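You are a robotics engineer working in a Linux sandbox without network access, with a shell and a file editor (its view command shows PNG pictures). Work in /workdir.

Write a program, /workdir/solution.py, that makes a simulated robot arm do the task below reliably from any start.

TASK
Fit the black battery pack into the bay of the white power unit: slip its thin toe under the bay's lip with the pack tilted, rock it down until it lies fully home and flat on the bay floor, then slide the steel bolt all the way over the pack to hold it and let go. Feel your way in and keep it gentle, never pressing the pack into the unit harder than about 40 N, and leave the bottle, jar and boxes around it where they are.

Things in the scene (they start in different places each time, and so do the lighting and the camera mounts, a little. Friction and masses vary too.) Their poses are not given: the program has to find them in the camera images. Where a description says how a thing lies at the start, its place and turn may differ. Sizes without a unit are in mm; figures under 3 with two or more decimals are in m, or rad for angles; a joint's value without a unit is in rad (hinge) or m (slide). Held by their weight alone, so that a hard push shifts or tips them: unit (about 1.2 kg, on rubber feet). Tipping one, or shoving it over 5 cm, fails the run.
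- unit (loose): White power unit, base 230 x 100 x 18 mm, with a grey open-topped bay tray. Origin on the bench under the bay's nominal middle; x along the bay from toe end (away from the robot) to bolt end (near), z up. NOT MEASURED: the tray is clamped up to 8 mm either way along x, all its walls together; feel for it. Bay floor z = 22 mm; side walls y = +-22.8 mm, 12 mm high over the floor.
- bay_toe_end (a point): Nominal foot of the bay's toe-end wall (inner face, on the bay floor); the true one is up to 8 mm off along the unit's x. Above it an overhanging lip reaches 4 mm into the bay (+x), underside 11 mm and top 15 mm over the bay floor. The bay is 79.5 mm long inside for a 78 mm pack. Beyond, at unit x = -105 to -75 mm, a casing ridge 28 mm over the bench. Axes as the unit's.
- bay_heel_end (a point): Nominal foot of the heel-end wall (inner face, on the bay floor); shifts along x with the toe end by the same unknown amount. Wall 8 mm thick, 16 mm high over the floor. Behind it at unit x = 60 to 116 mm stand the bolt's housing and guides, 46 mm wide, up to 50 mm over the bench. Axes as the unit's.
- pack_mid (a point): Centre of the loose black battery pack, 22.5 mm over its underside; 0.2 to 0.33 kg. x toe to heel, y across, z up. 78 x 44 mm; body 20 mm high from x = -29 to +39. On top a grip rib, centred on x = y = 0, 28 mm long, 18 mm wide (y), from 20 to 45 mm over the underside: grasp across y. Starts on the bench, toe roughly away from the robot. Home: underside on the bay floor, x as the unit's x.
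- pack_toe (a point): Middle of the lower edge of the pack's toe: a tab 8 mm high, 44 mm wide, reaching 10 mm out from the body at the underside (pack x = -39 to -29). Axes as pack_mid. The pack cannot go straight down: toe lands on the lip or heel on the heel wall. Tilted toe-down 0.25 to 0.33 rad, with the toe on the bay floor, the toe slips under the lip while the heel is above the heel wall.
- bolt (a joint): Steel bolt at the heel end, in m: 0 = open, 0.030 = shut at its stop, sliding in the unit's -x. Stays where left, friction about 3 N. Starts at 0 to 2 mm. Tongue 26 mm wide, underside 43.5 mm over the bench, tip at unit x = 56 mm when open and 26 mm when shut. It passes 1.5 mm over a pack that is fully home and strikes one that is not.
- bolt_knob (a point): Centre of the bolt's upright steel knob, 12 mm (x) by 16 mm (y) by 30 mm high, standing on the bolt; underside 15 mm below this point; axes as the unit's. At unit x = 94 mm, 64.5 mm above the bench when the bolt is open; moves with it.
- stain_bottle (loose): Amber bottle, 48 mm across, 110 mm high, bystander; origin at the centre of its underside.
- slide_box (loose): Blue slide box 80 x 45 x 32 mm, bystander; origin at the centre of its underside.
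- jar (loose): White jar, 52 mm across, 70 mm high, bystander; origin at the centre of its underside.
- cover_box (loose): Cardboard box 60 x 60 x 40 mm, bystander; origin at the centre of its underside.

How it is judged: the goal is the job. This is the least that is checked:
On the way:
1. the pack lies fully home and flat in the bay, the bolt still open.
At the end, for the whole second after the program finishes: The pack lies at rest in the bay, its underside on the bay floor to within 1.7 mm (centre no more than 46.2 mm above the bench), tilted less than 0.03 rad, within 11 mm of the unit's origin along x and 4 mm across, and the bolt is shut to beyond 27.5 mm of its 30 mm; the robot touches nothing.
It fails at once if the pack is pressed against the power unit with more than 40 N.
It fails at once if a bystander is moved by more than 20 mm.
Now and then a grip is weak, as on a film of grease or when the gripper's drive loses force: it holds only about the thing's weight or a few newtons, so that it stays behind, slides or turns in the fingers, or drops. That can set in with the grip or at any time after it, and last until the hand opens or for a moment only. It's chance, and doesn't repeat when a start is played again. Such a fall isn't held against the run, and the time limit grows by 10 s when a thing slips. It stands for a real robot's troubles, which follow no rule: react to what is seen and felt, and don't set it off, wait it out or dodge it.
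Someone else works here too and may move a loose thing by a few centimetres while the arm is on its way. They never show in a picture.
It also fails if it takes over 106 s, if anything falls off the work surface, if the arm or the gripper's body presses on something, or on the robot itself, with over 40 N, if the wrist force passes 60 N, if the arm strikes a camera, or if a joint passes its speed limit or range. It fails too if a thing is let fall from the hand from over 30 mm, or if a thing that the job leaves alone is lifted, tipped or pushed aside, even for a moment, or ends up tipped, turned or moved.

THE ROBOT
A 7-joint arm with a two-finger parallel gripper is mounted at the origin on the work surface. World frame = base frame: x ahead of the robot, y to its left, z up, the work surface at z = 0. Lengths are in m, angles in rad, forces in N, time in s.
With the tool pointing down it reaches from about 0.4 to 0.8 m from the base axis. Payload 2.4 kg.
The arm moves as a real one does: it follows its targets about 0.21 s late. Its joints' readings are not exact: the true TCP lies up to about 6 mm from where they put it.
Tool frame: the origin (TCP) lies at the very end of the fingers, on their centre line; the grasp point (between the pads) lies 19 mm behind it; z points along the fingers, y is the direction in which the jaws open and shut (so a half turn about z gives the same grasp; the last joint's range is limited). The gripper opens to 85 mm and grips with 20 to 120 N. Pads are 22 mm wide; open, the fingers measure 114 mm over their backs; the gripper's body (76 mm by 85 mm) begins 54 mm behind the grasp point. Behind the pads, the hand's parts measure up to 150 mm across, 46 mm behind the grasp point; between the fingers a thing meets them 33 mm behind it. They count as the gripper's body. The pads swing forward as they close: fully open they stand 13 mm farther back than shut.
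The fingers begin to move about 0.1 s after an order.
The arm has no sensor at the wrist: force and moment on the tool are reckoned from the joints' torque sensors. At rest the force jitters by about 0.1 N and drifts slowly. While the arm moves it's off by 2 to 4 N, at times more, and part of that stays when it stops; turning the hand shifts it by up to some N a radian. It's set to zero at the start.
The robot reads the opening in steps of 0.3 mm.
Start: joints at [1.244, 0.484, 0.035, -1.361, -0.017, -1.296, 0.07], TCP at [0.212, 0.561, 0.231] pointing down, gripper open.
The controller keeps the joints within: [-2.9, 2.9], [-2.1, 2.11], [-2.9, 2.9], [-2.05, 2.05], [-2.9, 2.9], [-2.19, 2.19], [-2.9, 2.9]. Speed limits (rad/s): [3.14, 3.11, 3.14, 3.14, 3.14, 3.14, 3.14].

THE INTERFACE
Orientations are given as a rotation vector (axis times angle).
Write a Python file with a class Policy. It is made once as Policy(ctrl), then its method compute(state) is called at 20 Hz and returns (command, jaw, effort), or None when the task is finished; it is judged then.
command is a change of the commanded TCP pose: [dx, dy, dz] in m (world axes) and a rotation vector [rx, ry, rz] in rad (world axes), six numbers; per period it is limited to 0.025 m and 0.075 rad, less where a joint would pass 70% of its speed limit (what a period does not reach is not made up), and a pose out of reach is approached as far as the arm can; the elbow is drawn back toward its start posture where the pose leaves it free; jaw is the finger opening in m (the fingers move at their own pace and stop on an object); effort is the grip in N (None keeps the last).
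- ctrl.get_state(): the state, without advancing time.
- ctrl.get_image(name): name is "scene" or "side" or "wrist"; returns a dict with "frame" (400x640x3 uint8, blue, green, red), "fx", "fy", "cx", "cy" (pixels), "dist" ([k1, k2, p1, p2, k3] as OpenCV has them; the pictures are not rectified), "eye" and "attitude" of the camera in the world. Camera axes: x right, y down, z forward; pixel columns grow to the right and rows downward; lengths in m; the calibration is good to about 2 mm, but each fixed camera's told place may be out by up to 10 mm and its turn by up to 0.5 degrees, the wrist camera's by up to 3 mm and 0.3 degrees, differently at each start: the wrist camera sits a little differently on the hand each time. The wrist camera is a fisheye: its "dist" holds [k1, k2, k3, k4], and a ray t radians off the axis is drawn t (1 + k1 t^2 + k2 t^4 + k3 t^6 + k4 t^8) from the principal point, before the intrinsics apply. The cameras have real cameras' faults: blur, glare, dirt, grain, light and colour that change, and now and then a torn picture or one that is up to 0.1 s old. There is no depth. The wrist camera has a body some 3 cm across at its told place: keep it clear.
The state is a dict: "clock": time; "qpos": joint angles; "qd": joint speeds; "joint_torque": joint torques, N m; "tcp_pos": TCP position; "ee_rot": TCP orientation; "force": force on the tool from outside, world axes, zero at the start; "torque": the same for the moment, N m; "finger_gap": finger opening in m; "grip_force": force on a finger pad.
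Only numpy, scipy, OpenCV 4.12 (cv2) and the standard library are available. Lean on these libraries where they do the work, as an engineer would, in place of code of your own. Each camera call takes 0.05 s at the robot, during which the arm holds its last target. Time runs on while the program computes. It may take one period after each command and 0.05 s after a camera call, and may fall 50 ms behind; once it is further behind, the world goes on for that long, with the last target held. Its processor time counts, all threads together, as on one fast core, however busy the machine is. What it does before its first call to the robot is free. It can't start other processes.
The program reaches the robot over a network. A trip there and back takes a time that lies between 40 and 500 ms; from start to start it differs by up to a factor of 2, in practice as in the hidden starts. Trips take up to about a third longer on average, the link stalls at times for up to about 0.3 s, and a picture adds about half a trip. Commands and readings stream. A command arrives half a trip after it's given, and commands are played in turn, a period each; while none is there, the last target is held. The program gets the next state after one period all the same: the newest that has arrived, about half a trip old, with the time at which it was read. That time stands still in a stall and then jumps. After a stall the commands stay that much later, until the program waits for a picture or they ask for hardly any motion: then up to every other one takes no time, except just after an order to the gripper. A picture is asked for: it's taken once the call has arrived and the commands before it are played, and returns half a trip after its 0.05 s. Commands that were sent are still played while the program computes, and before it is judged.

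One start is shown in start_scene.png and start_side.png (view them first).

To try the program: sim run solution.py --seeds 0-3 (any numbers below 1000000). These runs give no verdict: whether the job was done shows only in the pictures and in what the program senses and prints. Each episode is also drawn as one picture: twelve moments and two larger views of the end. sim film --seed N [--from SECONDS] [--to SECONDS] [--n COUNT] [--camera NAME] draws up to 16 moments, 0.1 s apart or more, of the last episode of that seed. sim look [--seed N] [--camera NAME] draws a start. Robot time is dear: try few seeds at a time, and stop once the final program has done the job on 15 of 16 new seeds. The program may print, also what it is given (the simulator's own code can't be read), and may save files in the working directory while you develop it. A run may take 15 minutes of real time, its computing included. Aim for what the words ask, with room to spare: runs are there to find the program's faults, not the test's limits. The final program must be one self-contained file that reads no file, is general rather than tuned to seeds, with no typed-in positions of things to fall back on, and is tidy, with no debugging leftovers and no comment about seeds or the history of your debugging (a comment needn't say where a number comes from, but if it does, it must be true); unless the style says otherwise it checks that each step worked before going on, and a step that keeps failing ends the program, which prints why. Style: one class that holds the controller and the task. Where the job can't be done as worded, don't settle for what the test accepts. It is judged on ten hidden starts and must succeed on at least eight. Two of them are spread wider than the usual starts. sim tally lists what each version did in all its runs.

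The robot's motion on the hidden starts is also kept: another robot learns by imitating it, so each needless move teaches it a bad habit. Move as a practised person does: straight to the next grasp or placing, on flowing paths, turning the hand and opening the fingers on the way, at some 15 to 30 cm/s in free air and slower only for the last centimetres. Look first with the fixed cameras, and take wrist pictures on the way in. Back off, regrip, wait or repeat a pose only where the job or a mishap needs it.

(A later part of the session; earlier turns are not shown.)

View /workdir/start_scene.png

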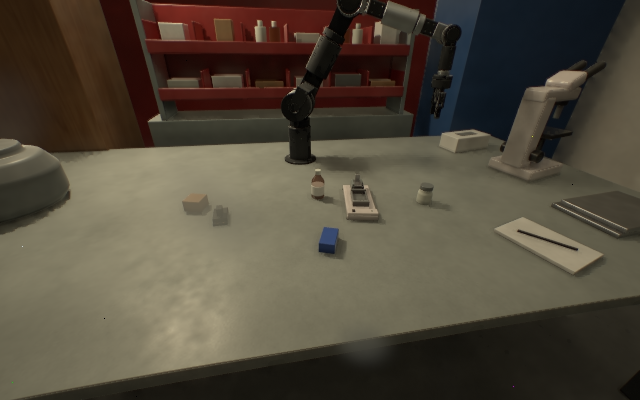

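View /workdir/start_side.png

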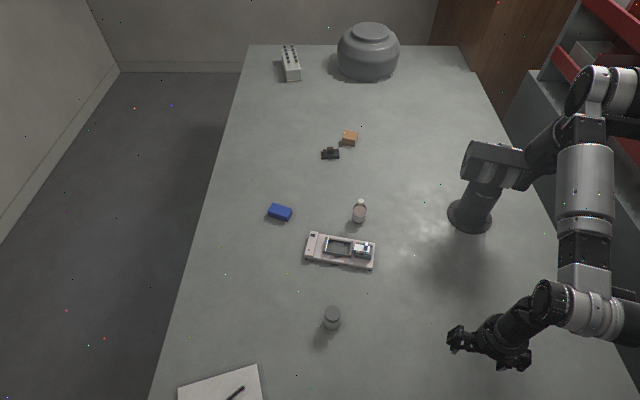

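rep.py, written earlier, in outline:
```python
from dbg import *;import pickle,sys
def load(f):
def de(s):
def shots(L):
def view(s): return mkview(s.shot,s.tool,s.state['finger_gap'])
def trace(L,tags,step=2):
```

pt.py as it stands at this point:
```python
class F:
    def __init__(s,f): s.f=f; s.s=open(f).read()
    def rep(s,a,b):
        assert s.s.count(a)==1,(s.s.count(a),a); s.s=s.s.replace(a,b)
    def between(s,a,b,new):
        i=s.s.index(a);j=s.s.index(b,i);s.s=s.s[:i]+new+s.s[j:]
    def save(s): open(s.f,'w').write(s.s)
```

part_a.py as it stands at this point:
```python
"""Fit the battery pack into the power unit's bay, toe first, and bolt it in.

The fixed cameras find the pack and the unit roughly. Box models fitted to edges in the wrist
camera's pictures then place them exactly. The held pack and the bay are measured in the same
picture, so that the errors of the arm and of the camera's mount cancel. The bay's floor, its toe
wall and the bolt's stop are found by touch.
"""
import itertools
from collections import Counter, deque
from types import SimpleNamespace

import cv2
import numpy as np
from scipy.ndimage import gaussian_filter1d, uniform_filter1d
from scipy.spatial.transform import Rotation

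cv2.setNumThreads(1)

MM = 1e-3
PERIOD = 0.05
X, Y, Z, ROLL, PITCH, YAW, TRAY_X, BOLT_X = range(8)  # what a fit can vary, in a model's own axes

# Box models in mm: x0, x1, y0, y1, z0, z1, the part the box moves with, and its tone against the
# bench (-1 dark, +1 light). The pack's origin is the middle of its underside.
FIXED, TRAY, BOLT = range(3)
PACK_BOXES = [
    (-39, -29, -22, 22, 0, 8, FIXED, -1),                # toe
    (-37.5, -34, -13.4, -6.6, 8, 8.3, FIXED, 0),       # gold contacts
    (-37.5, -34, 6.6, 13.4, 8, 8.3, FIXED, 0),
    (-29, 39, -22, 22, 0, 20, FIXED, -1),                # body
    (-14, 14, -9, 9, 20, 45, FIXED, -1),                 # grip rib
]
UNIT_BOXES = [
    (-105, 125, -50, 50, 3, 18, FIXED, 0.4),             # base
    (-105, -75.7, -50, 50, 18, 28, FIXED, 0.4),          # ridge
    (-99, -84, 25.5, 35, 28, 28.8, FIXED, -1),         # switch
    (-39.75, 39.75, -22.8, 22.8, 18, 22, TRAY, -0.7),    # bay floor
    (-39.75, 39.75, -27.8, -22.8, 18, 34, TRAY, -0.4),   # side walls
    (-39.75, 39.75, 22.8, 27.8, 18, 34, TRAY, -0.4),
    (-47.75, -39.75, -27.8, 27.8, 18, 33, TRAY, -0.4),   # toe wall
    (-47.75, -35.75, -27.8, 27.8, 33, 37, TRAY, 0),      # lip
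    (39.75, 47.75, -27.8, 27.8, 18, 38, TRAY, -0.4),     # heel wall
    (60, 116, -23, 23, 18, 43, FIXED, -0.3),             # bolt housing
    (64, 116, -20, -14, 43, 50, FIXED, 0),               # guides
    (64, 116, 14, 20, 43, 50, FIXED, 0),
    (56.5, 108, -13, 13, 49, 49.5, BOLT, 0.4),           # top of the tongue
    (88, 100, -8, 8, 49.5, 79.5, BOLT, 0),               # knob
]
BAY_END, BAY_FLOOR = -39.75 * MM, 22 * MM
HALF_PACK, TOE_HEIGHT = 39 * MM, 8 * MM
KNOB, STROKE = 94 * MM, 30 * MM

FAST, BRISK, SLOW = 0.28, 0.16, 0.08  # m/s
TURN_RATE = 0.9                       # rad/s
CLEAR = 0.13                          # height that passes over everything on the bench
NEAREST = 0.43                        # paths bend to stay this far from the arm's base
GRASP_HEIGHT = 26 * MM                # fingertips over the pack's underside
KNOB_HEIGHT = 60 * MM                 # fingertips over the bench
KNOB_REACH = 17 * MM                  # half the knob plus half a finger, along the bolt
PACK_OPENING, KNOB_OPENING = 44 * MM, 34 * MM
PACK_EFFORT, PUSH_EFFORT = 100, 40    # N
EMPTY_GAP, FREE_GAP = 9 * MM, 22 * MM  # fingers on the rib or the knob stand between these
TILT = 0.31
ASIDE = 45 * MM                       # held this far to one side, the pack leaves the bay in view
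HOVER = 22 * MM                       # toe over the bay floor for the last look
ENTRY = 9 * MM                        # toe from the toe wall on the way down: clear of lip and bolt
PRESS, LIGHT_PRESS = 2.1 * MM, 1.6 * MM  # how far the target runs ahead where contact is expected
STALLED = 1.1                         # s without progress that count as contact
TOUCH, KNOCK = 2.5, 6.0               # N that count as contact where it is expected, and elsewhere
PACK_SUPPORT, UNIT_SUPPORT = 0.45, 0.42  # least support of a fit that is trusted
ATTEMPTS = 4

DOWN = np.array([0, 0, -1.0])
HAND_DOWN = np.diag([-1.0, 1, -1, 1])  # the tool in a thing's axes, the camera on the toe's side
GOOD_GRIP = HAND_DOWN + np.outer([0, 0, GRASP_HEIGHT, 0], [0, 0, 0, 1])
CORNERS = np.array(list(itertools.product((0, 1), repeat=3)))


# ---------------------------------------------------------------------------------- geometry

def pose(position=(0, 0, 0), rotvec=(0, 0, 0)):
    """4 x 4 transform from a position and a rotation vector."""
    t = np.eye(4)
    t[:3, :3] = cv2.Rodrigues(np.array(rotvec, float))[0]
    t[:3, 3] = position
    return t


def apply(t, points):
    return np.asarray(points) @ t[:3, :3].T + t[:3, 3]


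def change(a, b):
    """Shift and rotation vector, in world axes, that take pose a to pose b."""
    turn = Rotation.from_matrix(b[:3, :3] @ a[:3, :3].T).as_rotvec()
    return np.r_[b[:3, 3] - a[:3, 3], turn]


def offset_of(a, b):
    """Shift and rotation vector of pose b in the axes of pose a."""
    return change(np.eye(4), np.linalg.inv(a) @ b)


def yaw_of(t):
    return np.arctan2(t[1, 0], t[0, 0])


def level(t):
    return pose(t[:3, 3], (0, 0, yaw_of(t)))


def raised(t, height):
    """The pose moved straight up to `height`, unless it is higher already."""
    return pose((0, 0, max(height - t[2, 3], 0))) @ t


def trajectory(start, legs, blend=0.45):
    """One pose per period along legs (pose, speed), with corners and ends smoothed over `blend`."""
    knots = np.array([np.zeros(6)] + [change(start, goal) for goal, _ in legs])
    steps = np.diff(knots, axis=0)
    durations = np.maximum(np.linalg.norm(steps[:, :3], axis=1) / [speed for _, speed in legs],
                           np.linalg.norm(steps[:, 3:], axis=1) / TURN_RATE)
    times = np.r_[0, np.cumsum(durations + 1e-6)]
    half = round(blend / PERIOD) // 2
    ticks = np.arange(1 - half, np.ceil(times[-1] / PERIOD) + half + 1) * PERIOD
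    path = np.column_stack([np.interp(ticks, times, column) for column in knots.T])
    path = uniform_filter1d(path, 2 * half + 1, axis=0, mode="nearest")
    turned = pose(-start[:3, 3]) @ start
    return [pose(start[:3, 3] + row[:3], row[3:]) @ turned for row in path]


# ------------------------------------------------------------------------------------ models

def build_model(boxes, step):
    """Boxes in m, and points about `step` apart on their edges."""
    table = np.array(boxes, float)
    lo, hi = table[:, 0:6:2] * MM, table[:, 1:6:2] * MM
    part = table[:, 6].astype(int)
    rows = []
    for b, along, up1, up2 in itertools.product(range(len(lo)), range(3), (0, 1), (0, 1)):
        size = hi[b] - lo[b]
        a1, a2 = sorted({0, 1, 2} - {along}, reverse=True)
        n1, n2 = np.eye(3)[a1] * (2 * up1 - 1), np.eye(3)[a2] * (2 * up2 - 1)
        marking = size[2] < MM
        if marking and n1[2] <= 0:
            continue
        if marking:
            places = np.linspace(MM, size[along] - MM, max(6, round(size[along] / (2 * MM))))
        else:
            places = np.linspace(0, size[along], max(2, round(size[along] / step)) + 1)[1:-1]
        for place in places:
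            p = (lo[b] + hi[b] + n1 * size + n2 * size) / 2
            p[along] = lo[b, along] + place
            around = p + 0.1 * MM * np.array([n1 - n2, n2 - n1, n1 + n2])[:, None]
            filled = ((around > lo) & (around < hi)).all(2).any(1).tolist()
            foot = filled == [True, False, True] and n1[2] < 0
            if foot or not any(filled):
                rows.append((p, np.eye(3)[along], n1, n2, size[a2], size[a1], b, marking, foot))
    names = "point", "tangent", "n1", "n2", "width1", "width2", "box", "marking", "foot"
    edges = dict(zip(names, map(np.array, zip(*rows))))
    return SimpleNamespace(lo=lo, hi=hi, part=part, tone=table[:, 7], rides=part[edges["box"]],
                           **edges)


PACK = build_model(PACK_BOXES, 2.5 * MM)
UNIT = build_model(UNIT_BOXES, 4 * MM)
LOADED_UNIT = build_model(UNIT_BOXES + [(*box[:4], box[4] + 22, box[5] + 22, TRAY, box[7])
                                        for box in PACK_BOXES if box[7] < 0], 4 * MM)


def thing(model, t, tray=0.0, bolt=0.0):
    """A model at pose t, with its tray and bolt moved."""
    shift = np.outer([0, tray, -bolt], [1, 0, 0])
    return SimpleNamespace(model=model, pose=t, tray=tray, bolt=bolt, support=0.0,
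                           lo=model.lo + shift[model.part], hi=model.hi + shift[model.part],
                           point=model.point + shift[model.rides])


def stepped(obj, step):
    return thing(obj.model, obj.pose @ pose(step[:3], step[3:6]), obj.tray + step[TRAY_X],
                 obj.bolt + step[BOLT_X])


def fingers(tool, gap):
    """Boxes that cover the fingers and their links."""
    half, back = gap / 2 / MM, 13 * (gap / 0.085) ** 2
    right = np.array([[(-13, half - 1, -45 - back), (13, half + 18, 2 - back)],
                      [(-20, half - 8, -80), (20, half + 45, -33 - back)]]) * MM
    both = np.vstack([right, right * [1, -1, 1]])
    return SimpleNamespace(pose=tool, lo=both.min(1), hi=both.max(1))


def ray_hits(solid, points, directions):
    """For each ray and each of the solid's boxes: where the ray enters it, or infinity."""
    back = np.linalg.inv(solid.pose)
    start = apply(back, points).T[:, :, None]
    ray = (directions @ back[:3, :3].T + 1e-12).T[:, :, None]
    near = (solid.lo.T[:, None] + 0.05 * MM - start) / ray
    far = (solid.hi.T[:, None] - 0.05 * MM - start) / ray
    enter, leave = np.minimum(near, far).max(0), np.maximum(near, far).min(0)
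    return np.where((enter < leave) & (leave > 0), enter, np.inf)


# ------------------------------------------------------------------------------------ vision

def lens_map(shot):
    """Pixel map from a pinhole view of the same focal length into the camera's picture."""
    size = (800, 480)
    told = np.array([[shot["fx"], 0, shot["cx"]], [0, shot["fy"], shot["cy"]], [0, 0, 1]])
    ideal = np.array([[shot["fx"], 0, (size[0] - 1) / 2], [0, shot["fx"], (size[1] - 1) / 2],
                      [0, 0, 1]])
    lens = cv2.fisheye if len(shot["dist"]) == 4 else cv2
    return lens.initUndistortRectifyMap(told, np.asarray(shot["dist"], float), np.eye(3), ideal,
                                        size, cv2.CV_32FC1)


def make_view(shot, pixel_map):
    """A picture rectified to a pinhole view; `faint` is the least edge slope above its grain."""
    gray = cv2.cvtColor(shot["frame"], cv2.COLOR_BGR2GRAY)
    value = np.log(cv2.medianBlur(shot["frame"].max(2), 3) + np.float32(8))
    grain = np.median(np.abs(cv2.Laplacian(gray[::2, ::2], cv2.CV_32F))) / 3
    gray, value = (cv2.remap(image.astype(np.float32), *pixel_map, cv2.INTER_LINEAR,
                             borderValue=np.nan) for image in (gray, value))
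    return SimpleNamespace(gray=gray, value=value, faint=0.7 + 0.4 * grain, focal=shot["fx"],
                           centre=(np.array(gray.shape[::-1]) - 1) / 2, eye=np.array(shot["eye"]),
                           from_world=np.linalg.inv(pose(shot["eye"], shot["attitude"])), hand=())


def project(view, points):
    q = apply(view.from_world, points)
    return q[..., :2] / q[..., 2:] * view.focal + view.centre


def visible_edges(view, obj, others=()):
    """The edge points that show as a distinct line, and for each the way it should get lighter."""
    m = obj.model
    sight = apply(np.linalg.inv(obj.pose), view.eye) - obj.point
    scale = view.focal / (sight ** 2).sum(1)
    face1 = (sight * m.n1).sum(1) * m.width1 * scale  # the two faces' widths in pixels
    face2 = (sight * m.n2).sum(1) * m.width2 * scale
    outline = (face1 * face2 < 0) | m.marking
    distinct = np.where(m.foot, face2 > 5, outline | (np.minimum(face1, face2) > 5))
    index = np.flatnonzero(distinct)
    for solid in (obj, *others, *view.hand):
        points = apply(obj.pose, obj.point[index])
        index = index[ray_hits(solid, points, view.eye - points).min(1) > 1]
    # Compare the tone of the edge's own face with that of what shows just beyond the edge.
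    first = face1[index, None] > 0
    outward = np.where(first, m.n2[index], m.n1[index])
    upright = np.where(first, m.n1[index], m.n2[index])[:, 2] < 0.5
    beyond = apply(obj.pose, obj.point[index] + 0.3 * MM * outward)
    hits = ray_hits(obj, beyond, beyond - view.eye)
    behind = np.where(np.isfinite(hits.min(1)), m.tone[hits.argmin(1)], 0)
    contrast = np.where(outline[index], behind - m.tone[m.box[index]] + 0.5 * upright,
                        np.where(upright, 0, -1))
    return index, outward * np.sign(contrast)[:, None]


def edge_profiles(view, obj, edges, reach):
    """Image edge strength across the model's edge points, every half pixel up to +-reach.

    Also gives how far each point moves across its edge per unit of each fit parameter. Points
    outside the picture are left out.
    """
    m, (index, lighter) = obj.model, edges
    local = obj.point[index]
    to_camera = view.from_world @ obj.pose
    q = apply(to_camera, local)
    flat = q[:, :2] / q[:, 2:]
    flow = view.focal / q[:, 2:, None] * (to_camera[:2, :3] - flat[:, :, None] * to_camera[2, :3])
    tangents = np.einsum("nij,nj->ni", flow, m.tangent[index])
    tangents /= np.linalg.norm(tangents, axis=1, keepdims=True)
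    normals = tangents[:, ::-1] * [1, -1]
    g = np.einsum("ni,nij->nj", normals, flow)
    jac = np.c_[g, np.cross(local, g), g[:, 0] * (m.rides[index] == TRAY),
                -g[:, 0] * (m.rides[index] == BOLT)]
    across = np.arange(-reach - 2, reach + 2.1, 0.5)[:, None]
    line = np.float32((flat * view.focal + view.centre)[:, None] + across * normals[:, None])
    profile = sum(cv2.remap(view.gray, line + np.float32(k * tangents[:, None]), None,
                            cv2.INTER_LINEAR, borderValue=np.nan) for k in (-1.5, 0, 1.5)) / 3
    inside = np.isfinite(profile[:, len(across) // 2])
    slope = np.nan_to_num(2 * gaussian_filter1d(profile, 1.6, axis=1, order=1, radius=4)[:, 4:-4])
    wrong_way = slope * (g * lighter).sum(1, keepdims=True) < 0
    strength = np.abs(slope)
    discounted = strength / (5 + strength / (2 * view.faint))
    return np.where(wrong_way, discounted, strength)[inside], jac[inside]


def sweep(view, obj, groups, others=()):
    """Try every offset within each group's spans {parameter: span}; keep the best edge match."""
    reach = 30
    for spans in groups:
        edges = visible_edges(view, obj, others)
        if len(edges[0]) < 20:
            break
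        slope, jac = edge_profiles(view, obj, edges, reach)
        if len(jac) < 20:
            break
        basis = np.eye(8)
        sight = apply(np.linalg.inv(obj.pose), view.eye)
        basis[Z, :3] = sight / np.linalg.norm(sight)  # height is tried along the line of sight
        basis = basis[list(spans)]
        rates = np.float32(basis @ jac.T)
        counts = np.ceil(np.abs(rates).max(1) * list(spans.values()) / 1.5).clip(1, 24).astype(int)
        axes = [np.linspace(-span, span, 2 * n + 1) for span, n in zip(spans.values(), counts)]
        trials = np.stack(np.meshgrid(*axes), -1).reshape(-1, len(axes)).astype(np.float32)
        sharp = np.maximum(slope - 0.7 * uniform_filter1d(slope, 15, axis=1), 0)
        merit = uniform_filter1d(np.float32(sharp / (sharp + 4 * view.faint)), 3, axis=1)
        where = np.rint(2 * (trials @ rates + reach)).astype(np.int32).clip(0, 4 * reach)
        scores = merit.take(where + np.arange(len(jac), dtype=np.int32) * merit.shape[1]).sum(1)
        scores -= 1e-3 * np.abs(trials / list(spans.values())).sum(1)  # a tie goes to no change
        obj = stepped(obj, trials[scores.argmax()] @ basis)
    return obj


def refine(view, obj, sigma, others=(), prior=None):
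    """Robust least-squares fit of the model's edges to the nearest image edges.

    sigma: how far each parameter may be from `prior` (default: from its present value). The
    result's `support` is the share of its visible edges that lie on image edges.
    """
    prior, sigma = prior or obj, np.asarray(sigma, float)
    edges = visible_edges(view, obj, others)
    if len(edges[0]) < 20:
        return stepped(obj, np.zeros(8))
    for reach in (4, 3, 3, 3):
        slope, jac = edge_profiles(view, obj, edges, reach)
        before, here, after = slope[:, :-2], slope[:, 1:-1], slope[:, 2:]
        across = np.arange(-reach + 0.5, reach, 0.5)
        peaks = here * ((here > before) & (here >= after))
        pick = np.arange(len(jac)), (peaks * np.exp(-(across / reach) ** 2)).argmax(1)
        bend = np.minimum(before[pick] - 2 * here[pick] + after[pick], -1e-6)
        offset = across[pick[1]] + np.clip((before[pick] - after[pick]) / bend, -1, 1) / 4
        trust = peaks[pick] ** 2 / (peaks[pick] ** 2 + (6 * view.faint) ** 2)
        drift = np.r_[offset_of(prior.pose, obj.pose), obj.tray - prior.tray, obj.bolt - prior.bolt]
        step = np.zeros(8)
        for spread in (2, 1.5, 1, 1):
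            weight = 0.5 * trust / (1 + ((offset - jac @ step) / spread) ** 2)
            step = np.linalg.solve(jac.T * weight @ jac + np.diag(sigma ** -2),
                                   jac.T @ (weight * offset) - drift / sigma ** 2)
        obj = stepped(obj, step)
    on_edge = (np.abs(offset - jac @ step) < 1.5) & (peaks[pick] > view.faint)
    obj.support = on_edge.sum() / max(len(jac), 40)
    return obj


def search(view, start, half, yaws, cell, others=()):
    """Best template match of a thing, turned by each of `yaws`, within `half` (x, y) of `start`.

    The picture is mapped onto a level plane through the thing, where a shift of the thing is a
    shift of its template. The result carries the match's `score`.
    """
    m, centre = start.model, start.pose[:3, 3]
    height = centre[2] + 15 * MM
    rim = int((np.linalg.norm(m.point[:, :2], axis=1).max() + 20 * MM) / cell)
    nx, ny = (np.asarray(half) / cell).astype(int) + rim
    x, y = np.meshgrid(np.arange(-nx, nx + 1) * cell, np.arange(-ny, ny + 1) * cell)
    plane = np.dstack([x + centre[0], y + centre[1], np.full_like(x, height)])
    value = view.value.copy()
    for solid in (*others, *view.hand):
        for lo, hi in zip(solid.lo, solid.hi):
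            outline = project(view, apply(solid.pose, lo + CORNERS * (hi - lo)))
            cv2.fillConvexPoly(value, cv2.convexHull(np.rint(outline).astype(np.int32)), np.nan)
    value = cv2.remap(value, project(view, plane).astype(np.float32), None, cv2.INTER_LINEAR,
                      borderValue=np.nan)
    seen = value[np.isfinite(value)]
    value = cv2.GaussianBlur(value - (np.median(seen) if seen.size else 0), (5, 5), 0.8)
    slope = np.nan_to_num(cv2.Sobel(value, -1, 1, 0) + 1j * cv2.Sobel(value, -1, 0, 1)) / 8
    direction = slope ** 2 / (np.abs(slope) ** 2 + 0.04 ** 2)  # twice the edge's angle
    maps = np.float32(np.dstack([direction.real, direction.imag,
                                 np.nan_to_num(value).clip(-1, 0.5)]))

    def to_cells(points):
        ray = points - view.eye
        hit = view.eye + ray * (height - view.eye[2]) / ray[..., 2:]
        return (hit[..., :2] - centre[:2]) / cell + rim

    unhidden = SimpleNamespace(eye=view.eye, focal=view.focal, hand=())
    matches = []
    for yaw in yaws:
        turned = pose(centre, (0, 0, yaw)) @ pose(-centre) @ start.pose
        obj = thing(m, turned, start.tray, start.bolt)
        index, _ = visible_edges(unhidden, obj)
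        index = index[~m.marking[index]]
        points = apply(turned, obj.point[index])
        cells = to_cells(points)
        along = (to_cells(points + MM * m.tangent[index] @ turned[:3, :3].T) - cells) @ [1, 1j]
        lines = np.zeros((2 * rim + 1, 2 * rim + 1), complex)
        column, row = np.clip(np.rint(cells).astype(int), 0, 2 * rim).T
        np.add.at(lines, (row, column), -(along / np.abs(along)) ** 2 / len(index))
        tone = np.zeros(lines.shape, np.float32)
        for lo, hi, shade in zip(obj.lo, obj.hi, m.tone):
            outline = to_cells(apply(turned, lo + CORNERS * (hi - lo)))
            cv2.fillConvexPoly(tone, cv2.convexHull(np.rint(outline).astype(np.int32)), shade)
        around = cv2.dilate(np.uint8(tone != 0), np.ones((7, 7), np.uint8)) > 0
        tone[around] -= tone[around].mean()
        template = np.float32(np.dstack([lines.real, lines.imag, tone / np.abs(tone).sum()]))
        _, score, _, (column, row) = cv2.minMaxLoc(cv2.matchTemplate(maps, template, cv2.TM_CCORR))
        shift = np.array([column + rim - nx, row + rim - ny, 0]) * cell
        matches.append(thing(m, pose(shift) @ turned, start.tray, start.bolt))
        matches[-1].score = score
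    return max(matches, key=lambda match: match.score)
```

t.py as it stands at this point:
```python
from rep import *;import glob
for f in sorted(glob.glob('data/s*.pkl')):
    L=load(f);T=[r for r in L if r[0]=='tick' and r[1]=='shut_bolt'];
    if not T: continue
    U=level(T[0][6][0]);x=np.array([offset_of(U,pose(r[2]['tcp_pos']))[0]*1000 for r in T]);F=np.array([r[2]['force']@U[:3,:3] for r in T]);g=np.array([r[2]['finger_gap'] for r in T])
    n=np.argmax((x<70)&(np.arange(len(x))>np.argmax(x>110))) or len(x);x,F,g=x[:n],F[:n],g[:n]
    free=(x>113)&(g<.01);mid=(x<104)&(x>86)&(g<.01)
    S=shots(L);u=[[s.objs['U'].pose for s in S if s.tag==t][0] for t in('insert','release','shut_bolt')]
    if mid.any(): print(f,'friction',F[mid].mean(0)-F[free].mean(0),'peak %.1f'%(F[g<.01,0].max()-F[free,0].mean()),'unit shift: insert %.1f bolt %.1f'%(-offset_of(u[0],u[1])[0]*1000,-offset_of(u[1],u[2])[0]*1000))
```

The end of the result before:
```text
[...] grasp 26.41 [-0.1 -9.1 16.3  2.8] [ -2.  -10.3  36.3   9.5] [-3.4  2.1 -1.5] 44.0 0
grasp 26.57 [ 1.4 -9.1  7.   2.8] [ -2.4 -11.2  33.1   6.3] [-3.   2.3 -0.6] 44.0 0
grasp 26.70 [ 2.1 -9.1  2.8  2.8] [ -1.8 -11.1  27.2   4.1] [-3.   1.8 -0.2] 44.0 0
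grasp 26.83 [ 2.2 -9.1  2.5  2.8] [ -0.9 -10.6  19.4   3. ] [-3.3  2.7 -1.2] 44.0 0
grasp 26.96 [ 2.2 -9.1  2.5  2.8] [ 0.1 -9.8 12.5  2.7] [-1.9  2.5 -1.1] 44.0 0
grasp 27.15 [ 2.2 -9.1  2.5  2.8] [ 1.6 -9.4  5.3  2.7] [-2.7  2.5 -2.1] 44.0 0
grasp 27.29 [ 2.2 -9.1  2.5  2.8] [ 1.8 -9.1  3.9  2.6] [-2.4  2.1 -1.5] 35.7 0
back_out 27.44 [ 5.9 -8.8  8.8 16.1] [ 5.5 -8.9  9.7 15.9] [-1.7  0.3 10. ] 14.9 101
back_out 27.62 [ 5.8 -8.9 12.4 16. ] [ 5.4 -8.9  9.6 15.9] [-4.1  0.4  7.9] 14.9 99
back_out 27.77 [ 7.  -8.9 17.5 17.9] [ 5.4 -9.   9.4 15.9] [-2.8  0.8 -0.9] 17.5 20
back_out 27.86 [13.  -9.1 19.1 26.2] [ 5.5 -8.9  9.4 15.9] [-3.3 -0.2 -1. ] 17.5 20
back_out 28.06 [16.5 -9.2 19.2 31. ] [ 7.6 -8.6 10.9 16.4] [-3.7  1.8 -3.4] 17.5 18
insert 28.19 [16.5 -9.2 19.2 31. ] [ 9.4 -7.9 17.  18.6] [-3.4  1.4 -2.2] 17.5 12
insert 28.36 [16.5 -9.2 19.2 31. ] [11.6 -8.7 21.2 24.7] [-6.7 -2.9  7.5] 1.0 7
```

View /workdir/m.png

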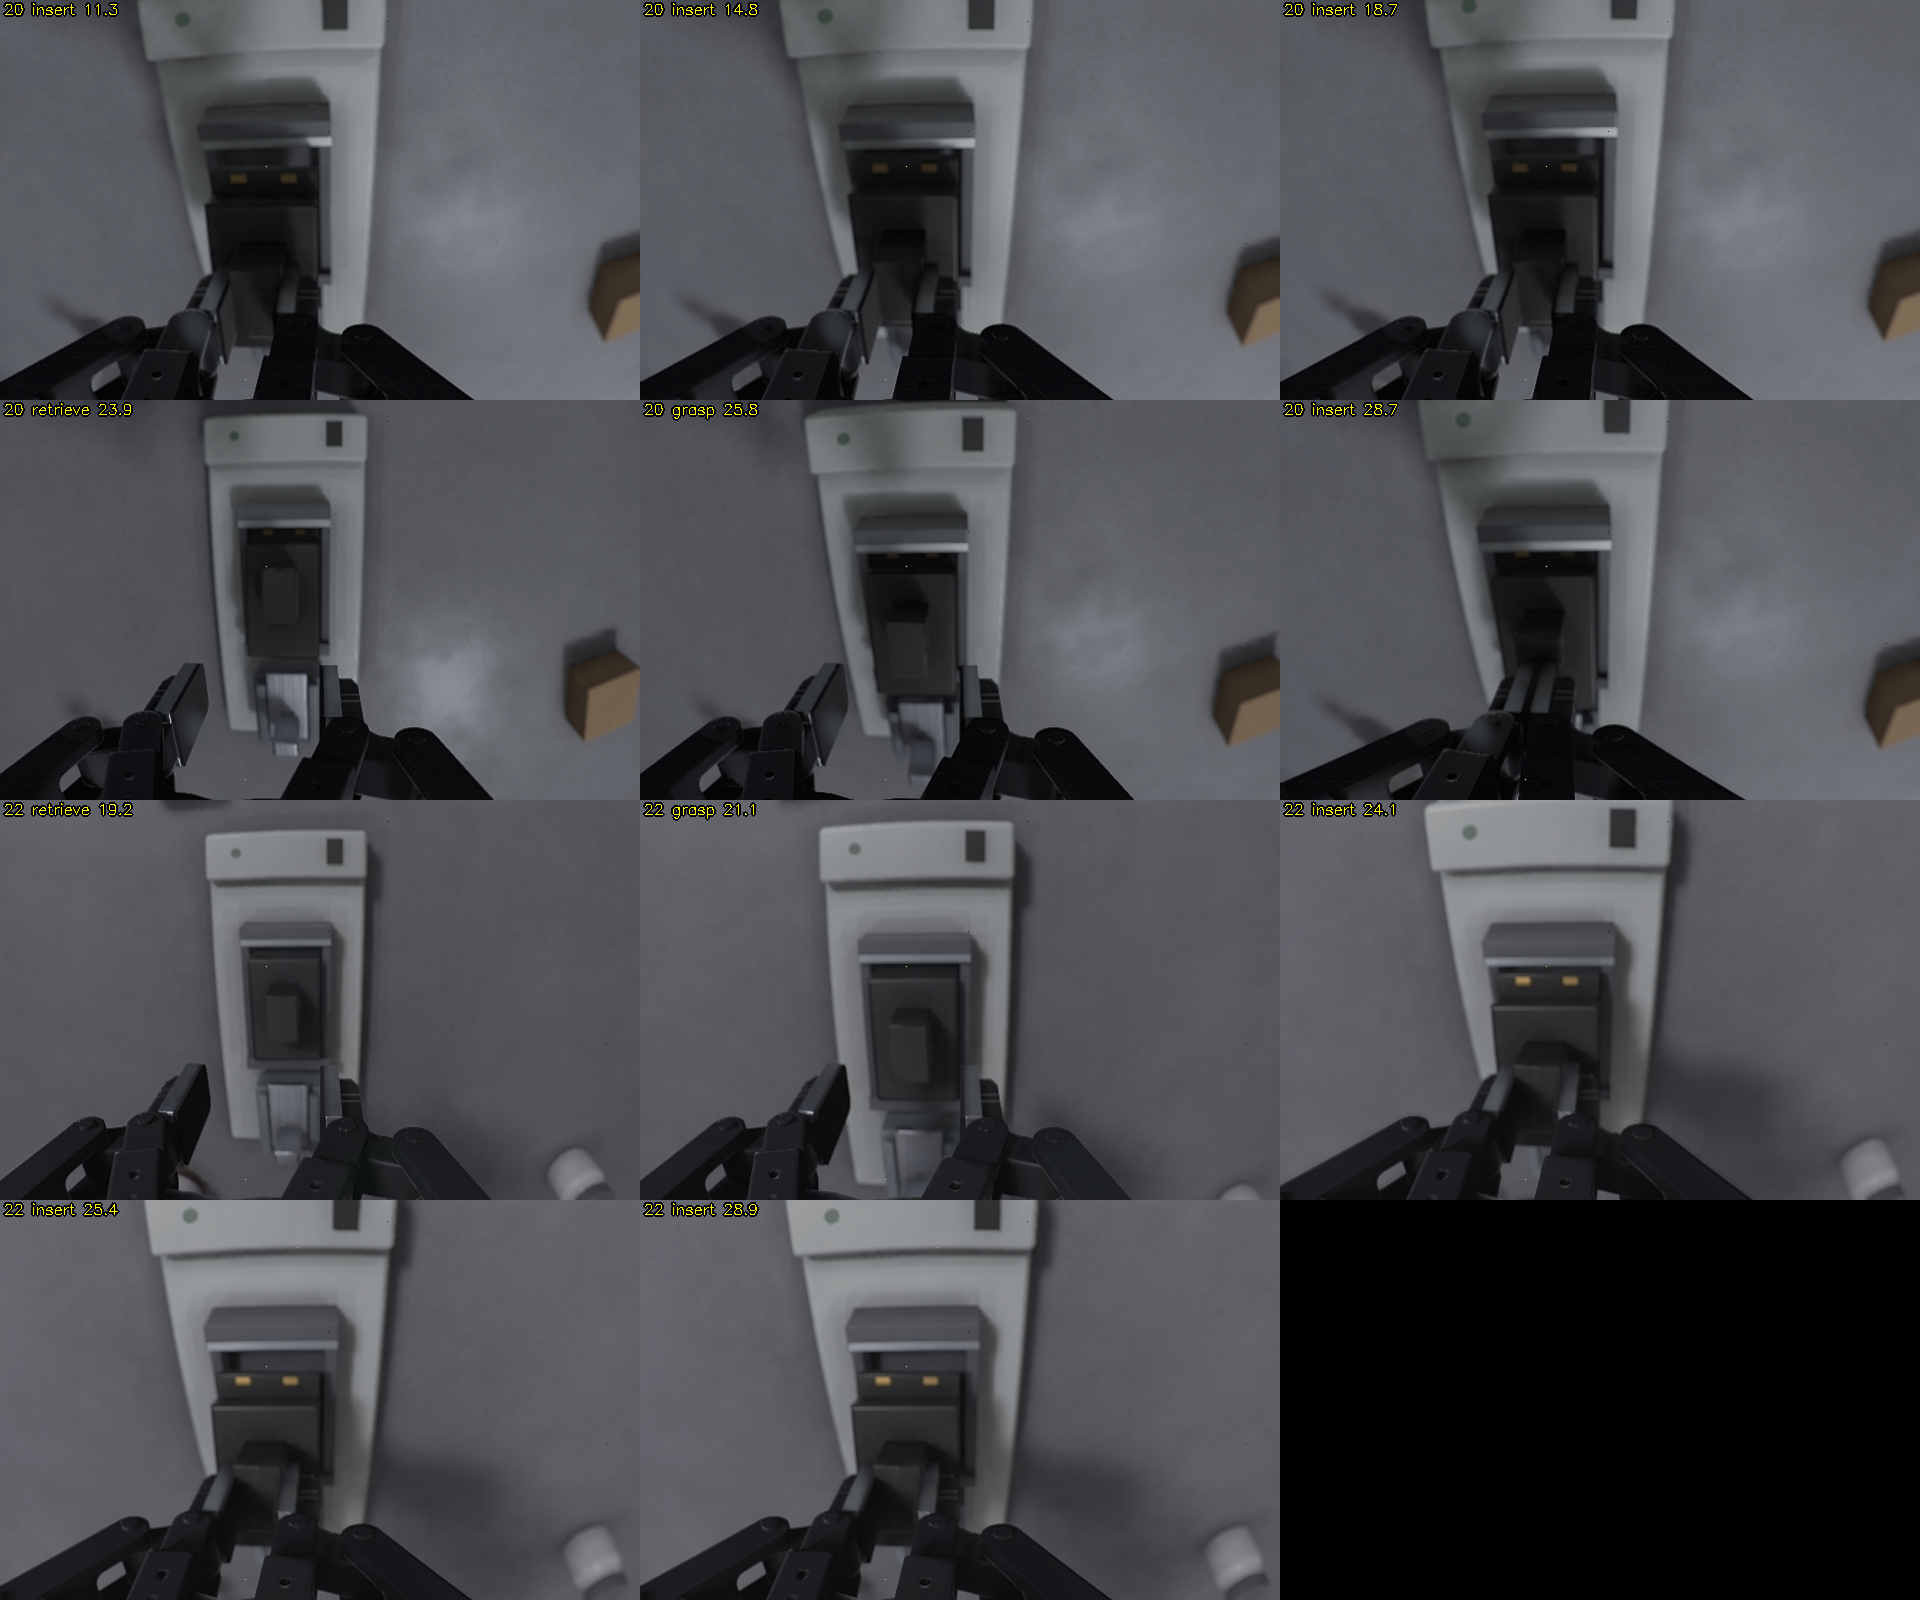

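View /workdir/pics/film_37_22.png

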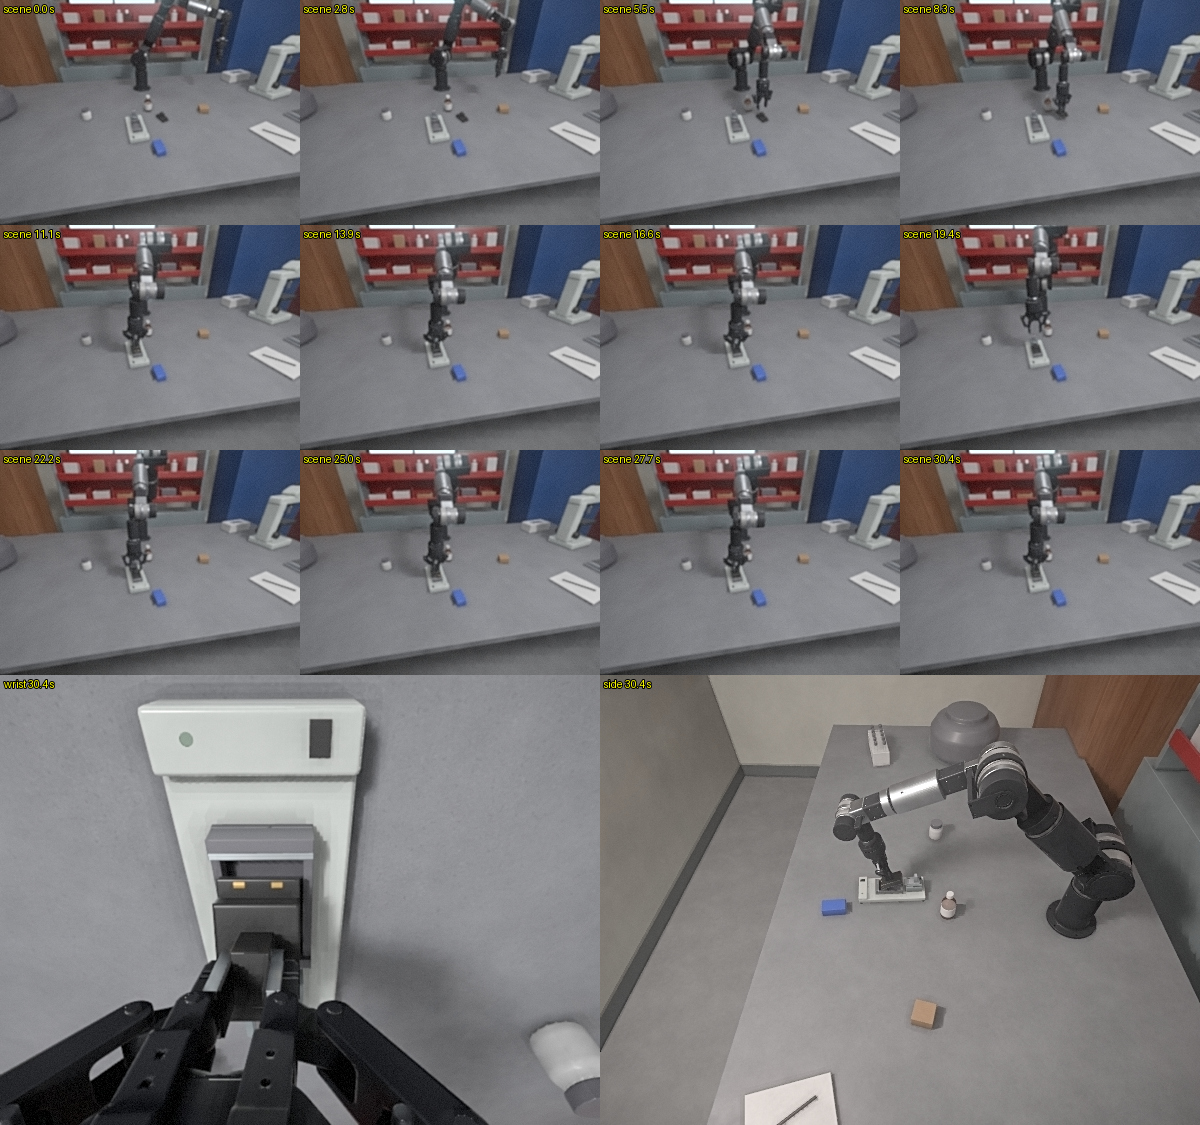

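```bash
cd /workdir && python3 - <<'E'
from rep import *
for sd in (9,11):
    L=load(f'data/s{sd}.pkl');print(sd);last=None
    for r in L:
        if r[0]=='tick':
            st=r[2];k=(r[1],round(st['finger_gap']*1000,1),round(st['grip_force']/10))
            if k!=last and r[1] in('grasp','carry','insert'):print(' %.2f'%st['clock'],r[1],k[1],'%.0f'%st['grip_force'],st['tcp_pos']*1000,st['force'])
            last=k
E
python3 rep.py s data/s11.pkl | grep held
```

```text
9
 3.50 grasp 50.1 0 [531.4 288.6 143.5] [-1.5 -1.8 -0.3]
 6.53 grasp 44.0 0 [558.6 230.3  26.3] [-1.6 -2.7 -1.1]
 6.58 grasp 36.7 0 [558.6 230.4  26.1] [-1.7 -2.4 -1.2]
 6.64 grasp 28.1 0 [558.6 230.4  25.8] [-1.6 -2.4 -1. ]
 6.69 grasp 20.5 3 [558.5 230.4  25.7] [-4.4  2.9  3.7]
 6.74 carry 15.7 100 [558.8 230.5  25.9] [-3.9 -1.8 18.9]
 7.25 carry 17.2 38 [556.5 229.5  32.2] [-2.7 -1.7 -5.8]
 7.34 carry 17.2 34 [556.5 229.4  43.6] [-1.8 -3.3 -3.6]
 7.43 carry 17.2 12 [557.8 229.9  60.4] [-1.8 -2.5 -2.8]
 7.48 carry 9.4 0 [558.2 230.1  71. ] [-2.4 -2.6 -1.8]
 8.77 grasp 50.1 0 [554.7 216.1 146.8] [-1.4 -2.5 -0.6]
 11.85 grasp 49.3 0 [562.1 229.7  27.1] [-2.6 -2.7 -1.5]
 11.90 grasp 43.0 0 [562.1 229.7  26.8] [-2.6 -3.3 -1.4]
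 11.94 grasp 36.7 0 [562.2 229.7  26.7] [-2.3 -3.3 -1.4]
 12.00 grasp 28.1 0 [562.2 229.8  26.5] [-2.3 -3.4 -1.4]
 12.05 grasp 20.5 3 [562.2 229.9  26.4] [-6.3  2.9  2.4]
 12.10 carry 15.7 100 [562.5 229.9  26.7] [-3.9 -2.7 20.5]
 16.16 insert 15.7 98 [ 456.9 -229.2  103.7] [-3.8 -2.9 -4.2]
11
 4.68 grasp 50.1 0 [ 445.2 -183.4  140.4] [-1.8  2.1  0.2]
 7.71 grasp 45.3 0 [ 443.1 -252.2   23.6] [-1.8  1.9  0.7]
 7.77 grasp 36.7 0 [ 443.1 -252.1   23.2] [-1.8  1.4  0.6]
 7.82 grasp 29.3 0 [ 443.  -252.1   22.9] [-1.4  1.4  0. ]
 7.87 grasp 21.8 0 [ 442.9 -252.1   22.6] [-1.3  2.  -0.3]
 7.92 carry 15.9 99 [ 443.1 -252.1   22.8] [-1.9  4.  16.2]
 11.41 insert 15.9 98 [513.1  93.   95.9] [-1.4  1.8 -1.6]
  10.2 carry held 0.88 [-0.1  1.4 26.8  0.4  1.6 -1. ]
  12.0 insert held 0.67 [ 0.8  1.2 30.1  0.5 84.6  0.3]
```

```bash
cd /workdir && cp data/s20.pkl data/f20.pkl; cp data/s21.pkl data/f21.pkl; cp data/s22.pkl data/f22.pkl; cp data/s23.pkl data/f23.pkl; cat > p11.py <<'E'
from pt import F
a=F('part_a.py')
a.rep('''    on_edge = (np.abs(offset - jac @ step) < 1.5) & (peaks[pick] > view.faint)
    obj.support = on_edge.sum() / max(len(jac), 40)
''','''    miss, count = offset - jac @ step, max(len(jac), 40)
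    obj.support = ((np.abs(miss) < 1.5) & (peaks[pick] > view.faint)).sum() / count
    obj.merit = (np.sqrt(trust) / (1 + (miss / 0.7) ** 2)).sum() / count
''')
a.rep("bolt=bolt, support=0.0,","bolt=bolt, support=0.0, merit=0.0,")
a.save()
E
python3 p11.py; cat > th.py <<'E'
from rep import *;import glob
exec(open('part_b.py').read())
for f in sorted(glob.glob('data/s*.pkl')):
    S=shots(load(f))
    for s in S:
        if s.tag not in('insert','carry') or 'P' not in s.objs: continue
        view_=view(s);grip=GOOD_GRIP@pose((0,0,-.001))
        def fit(start, groups, place, lean):
            start = thing(PACK, view_.tool @ start)
            return refine(view_, sweep(view_, start, groups), [place] * 3 + [0.004, lean, 0.004, 1, 1],prior=start)
        near=fit(grip, [{X: 5 * MM, Y: 4 * MM, Z: 3 * MM}], 3*MM, 0.008)
        groups = [{X: 10 * MM, Y:2*MM, Z: 12 * MM}, {X: 3 * MM, PITCH: 0.07, Z: 4 * MM}]
        pivot = pose((0, 0, -10 * MM))
        T=[fit(pivot @ pose(rotvec=(0, p, 0)) @ np.linalg.inv(pivot) @ grip, groups, 0.02, 0.1) for p in np.linspace(-0.48, 0.48, 9)]
        sh=lambda o:'%.2f %.2f %s'%(o.support,o.merit,(change(HAND_DOWN,np.linalg.inv(view_.tool)@o.pose)*1000)[[0,1,2,4]])
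        print(f[5:-4],s.tag,'%.1f'%s.state['clock'],sh(near),'|',sh(max(T,key=lambda o:o.merit)),'|',sh(max(T,key=lambda o:o.support)))
E
time python3 th.py
```

```text
s10 carry 10.8 0.90 0.51 [ 0.  -1.5 27.5  4.4] | 0.93 0.52 [ 0.  -1.7 28.6 21.1] | 0.95 0.48 [ 0.2 -1.6 28.8 35.9]
s10 insert 12.7 0.73 0.42 [-0.1 -1.5 28.   2.9] | 0.78 0.44 [ 0.2 -1.6 29.6 47.6] | 0.83 0.44 [ 0.1 -1.5 29.1 33.4]
s10 insert 13.9 0.66 0.34 [-0.3 -1.5 28.3  3.2] | 0.70 0.39 [-0.1 -1.7 30.2 42.9] | 0.73 0.37 [ 0.3 -1.6 30.4 66.8]
s11 carry 10.2 0.82 0.49 [-0.1  1.4 26.8  1.9] | 0.89 0.50 [-0.1  1.4 27.   6.8] | 0.92 0.49 [ 0.   1.4 27.4 18.8]
s11 insert 12.0 0.55 0.25 [ 0.8  2.3 24.2  3.1] | 0.62 0.31 [ 1.7  2.  27.4 86.8] | 0.63 0.31 [ 1.5  2.4 25.  47.6]
s12 carry 9.6 0.85 0.56 [-0.1  0.2 26.6  1.9] | 0.91 0.59 [-0.1  0.1 26.8  6.9] | 0.91 0.59 [-0.1  0.1 26.8  6.9]
s12 insert 11.3 0.62 0.36 [ 0.7  0.8 24.4  2.2] | 0.71 0.43 [ 2.   0.9 26.2 84.4] | 0.71 0.43 [ 2.   0.9 26.2 84.4]
s13 carry 9.9 0.86 0.58 [-0.3  2.  27.2 -0.8] | 0.88 0.61 [-0.4  1.9 27.  -5.1] | 0.88 0.60 [-0.4  2.  27.  -5.9]
s13 insert 11.6 0.63 0.41 [-0.1  2.  26.7  2.9] | 0.74 0.49 [  1.4   2.   29.2 106. ] | 0.79 0.48 [ 0.8  2.  28.  65. ]
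s16 carry 8.8 0.80 0.50 [-0.5  0.1 27.9  2.8] | 0.81 0.50 [-0.4  0.1 28.7 27.6] | 0.81 0.50 [-0.4  0.1 28.7 27.6]
s16 insert 10.6 0.60 0.36 [ 0.1  0.6 26.4  2.1] | 0.67 0.46 [ 1.2  0.6 28.  76.3] | 0.68 0.46 [ 1.5  0.8 27.8 84.9]
s18 carry 9.0 0.66 0.43 [-0.5  1.1 28.6  2.6] | 0.66 0.45 [-0.5  1.  29.4 14.9] | 0.68 0.43 [-0.4  1.  29.3 22.8]
s18 insert 10.7 0.51 0.32 [-0.5  1.2 28.5  0.8] | 0.58 0.33 [-0.2  1.1 29.1 26.3] | 0.59 0.32 [ 0.   1.1 29.5 42.1]
s20 carry 9.7 0.83 0.47 [ 0.3  0.6 26.9  2.4] | 0.87 0.49 [ 0.4  0.6 27.1 10.9] | 0.89 0.48 [ 0.6  0.6 27.9 36.5]
s20 insert 11.3 0.66 0.31 [ 0.6  1.  26.1  1.8] | 0.73 0.38 [ 1.7  1.  27.7 78. ] | 0.74 0.35 [ 1.1  1.  26.8 36.8]
s20 insert 14.8 0.52 0.28 [ 4.2  1.6 29.6  0.9] | 0.59 0.36 [ 11.4   1.7  35.2 362.4] | 0.70 0.34 [  5.5   1.6  32.1 103.7]
s20 insert 18.7 0.45 0.25 [ 4.9  2.5 27.   2.6] | 0.68 0.34 [  5.    0.5  36.5 130.5] | 0.68 0.34 [  5.    0.5  36.5 130.5]
s21 carry 9.7 0.70 0.43 [-0.1  0.6 26.7  3.4] | 0.73 0.47 [ 0.4  0.6 27.8 42.5] | 0.73 0.47 [ 0.4  0.6 27.8 42.5]
s22 carry 9.4 0.83 0.52 [-1.2  0.9 28.1  4.5] | 0.94 0.58 [-0.9  0.9 29.4 38.6] | 0.94 0.58 [-0.9  0.9 29.4 38.6]
s22 insert 11.1 0.70 0.29 [ 1.1  1.4 27.3  9.2] | 0.68 0.44 [  2.1   0.9  32.2 111.6] | 0.68 0.44 [  2.1   0.9  32.2 111.6]
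s22 insert 24.1 0.69 0.34 [-1.3  1.6 31.1  7.5] | 0.83 0.44 [-1.1  0.7 37.6 98.5] | 0.83 0.44 [-1.1  0.7 37.6 98.5]
s22 insert 25.4 0.65 0.41 [-2.3  1.2 33.1  1.7] | 0.69 0.47 [-2.2  0.8 36.  38.6] | 0.69 0.47 [-2.2  0.8 36.  38.6]
s22 insert 28.9 0.64 0.41 [-2.3  1.2 33.1  1.6] | 0.67 0.45 [-2.3  0.8 36.  37.8] | 0.69 0.44 [-2.2  0.8 36.5 48.3]
s23 carry 10.0 0.25 0.16 [ 0.9 -1.6 28.4  1.4] | 0.36 0.23 [ 21.4  -1.7  32.3 557. ] | 0.40 0.21 [  8.4  -1.8  37.8 126.9]
s23 carry 10.4 0.21 0.12 [-5.7 -2.4 26.6  1.3] | 0.21 0.14 [-6.1 -2.7 30.3 37.7] | 0.29 0.13 [ -11.8    5.4   -9.8 -432.4]
s24 carry 8.7 0.85 0.56 [-0.7 -2.2 27.7  3.6] | 0.88 0.59 [-0.4 -2.5 30.1 70.6] | 0.89 0.59 [-0.4 -2.5 30.  68.4]
s24 insert 10.3 0.72 0.40 [-2.4 -2.9 30.2  2.9] | 0.73 0.47 [  0.9  -2.8  33.6 144.7] | 0.73 0.47 [  0.9  -2.8  33.6 144.7]
s4 carry 10.8 0.77 0.49 [ 0.8  0.5 25.5  6.1] | 0.80 0.50 [ 0.9  0.4 26.3 24.7] | 0.90 0.44 [ 1.1  0.4 27.2 54.2]
s4 insert 12.5 0.56 0.35 [ 0.7  0.3 26.4  0.5] | 0.62 0.35 [  2.2   0.6  28.  102.2] | 0.63 0.27 [   1.     2.7   15.3 -184.8]
s43 carry 10.3 0.84 0.50 [ 0.2  0.4 27.3  0.8] | 0.85 0.50 [ 0.2  0.4 27.5  5. ] | 0.85 0.50 [ 0.2  0.4 27.5  5. ]
s43 insert 12.0 0.67 0.39 [ 0.1  0.4 27.7  1.5] | 0.66 0.38 [  -0.9    0.2   25.4 -107.8] | 0.68 0.37 [  1.5   0.4  29.9 100.6]
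s45 carry 9.7 0.72 0.37 [-0.6  0.4 28.3  0.1] | 0.69 0.38 [-0.7  0.3 28.3 -4.1] | 0.79 0.38 [-0.6  0.3 28.7 10.5]
s45 insert 11.6 0.58 0.31 [-0.9  0.2 29.5  0.2] | 0.60 0.31 [-1.   0.1 29.9 -2.5] | 0.63 0.26 [ -2.    0.1  27.9 -90. ]
s5 carry 9.5 0.87 0.54 [-0.8  1.3 28.5 -0.8] | 0.90 0.56 [-0.9  1.2 28.3 -8.3] | 0.90 0.50 [-1.   1.1 29.1 -0.7]
s5 insert 11.2 0.73 0.35 [-0.4  1.5 27.7  2.9] | 0.71 0.42 [ 0.5  1.4 29.5 69.5] | 0.77 0.40 [-0.1  1.4 28.4 32.9]
s6 carry 10.5 0.78 0.32 [-0.   1.4 27.7 -0.4] | 0.77 0.32 [ -0.2   1.4  26.9 -32.9] | 0.77 0.32 [ -0.2   1.4  26.9 -32.9]
s6 insert 12.2 0.52 0.23 [-0.4  1.3 28.7  0.5] | 0.55 0.24 [ 0.3  1.2 30.3 56.2] | 0.57 0.19 [  -1.8    1.2   25.6 -152.6]
s7 carry 9.4 0.84 0.54 [-0.8 -0.4 28.6  2.2] | 0.94 0.57 [-0.7 -0.4 29.4 23.1] | 0.94 0.57 [-0.7 -0.4 29.4 23.1]
s7 insert 11.1 0.78 0.38 [-0.3 -0.  27.6  3.8] | 0.71 0.48 [ 0.5 -0.2 29.7 62.2] | 0.77 0.39 [-0.2 -0.2 28.9 25.6]
s8 carry 11.6 0.82 0.53 [-0.  -0.6 26.7  2.6] | 0.88 0.55 [ 0.  -0.6 27.  12. ] | 0.92 0.54 [ 0.1 -0.7 27.5 24.3]
s8 insert 13.4 0.57 0.28 [ 1.1  0.6 23.   2.9] | 0.65 0.37 [  2.9   0.9  24.2 102.4] | 0.65 0.37 [  2.9   0.9  24.2 102.4]
s9 carry 14.9 0.72 0.48 [-0.9  1.7 28.   3.1] | 0.82 0.52 [-0.8  1.7 28.6 21.9] | 0.82 0.52 [-0.8  1.7 28.6 21.9]
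s9 insert 16.8 0.58 0.36 [-0.6  1.6 27.7  2.7] | 0.65 0.43 [ 0.4  1.6 29.6 78.7] | 0.76 0.43 [ 0.   1.6 28.9 52.9]

real	0m9.233s
user	0m35.613s
sys	0m0.220s
```

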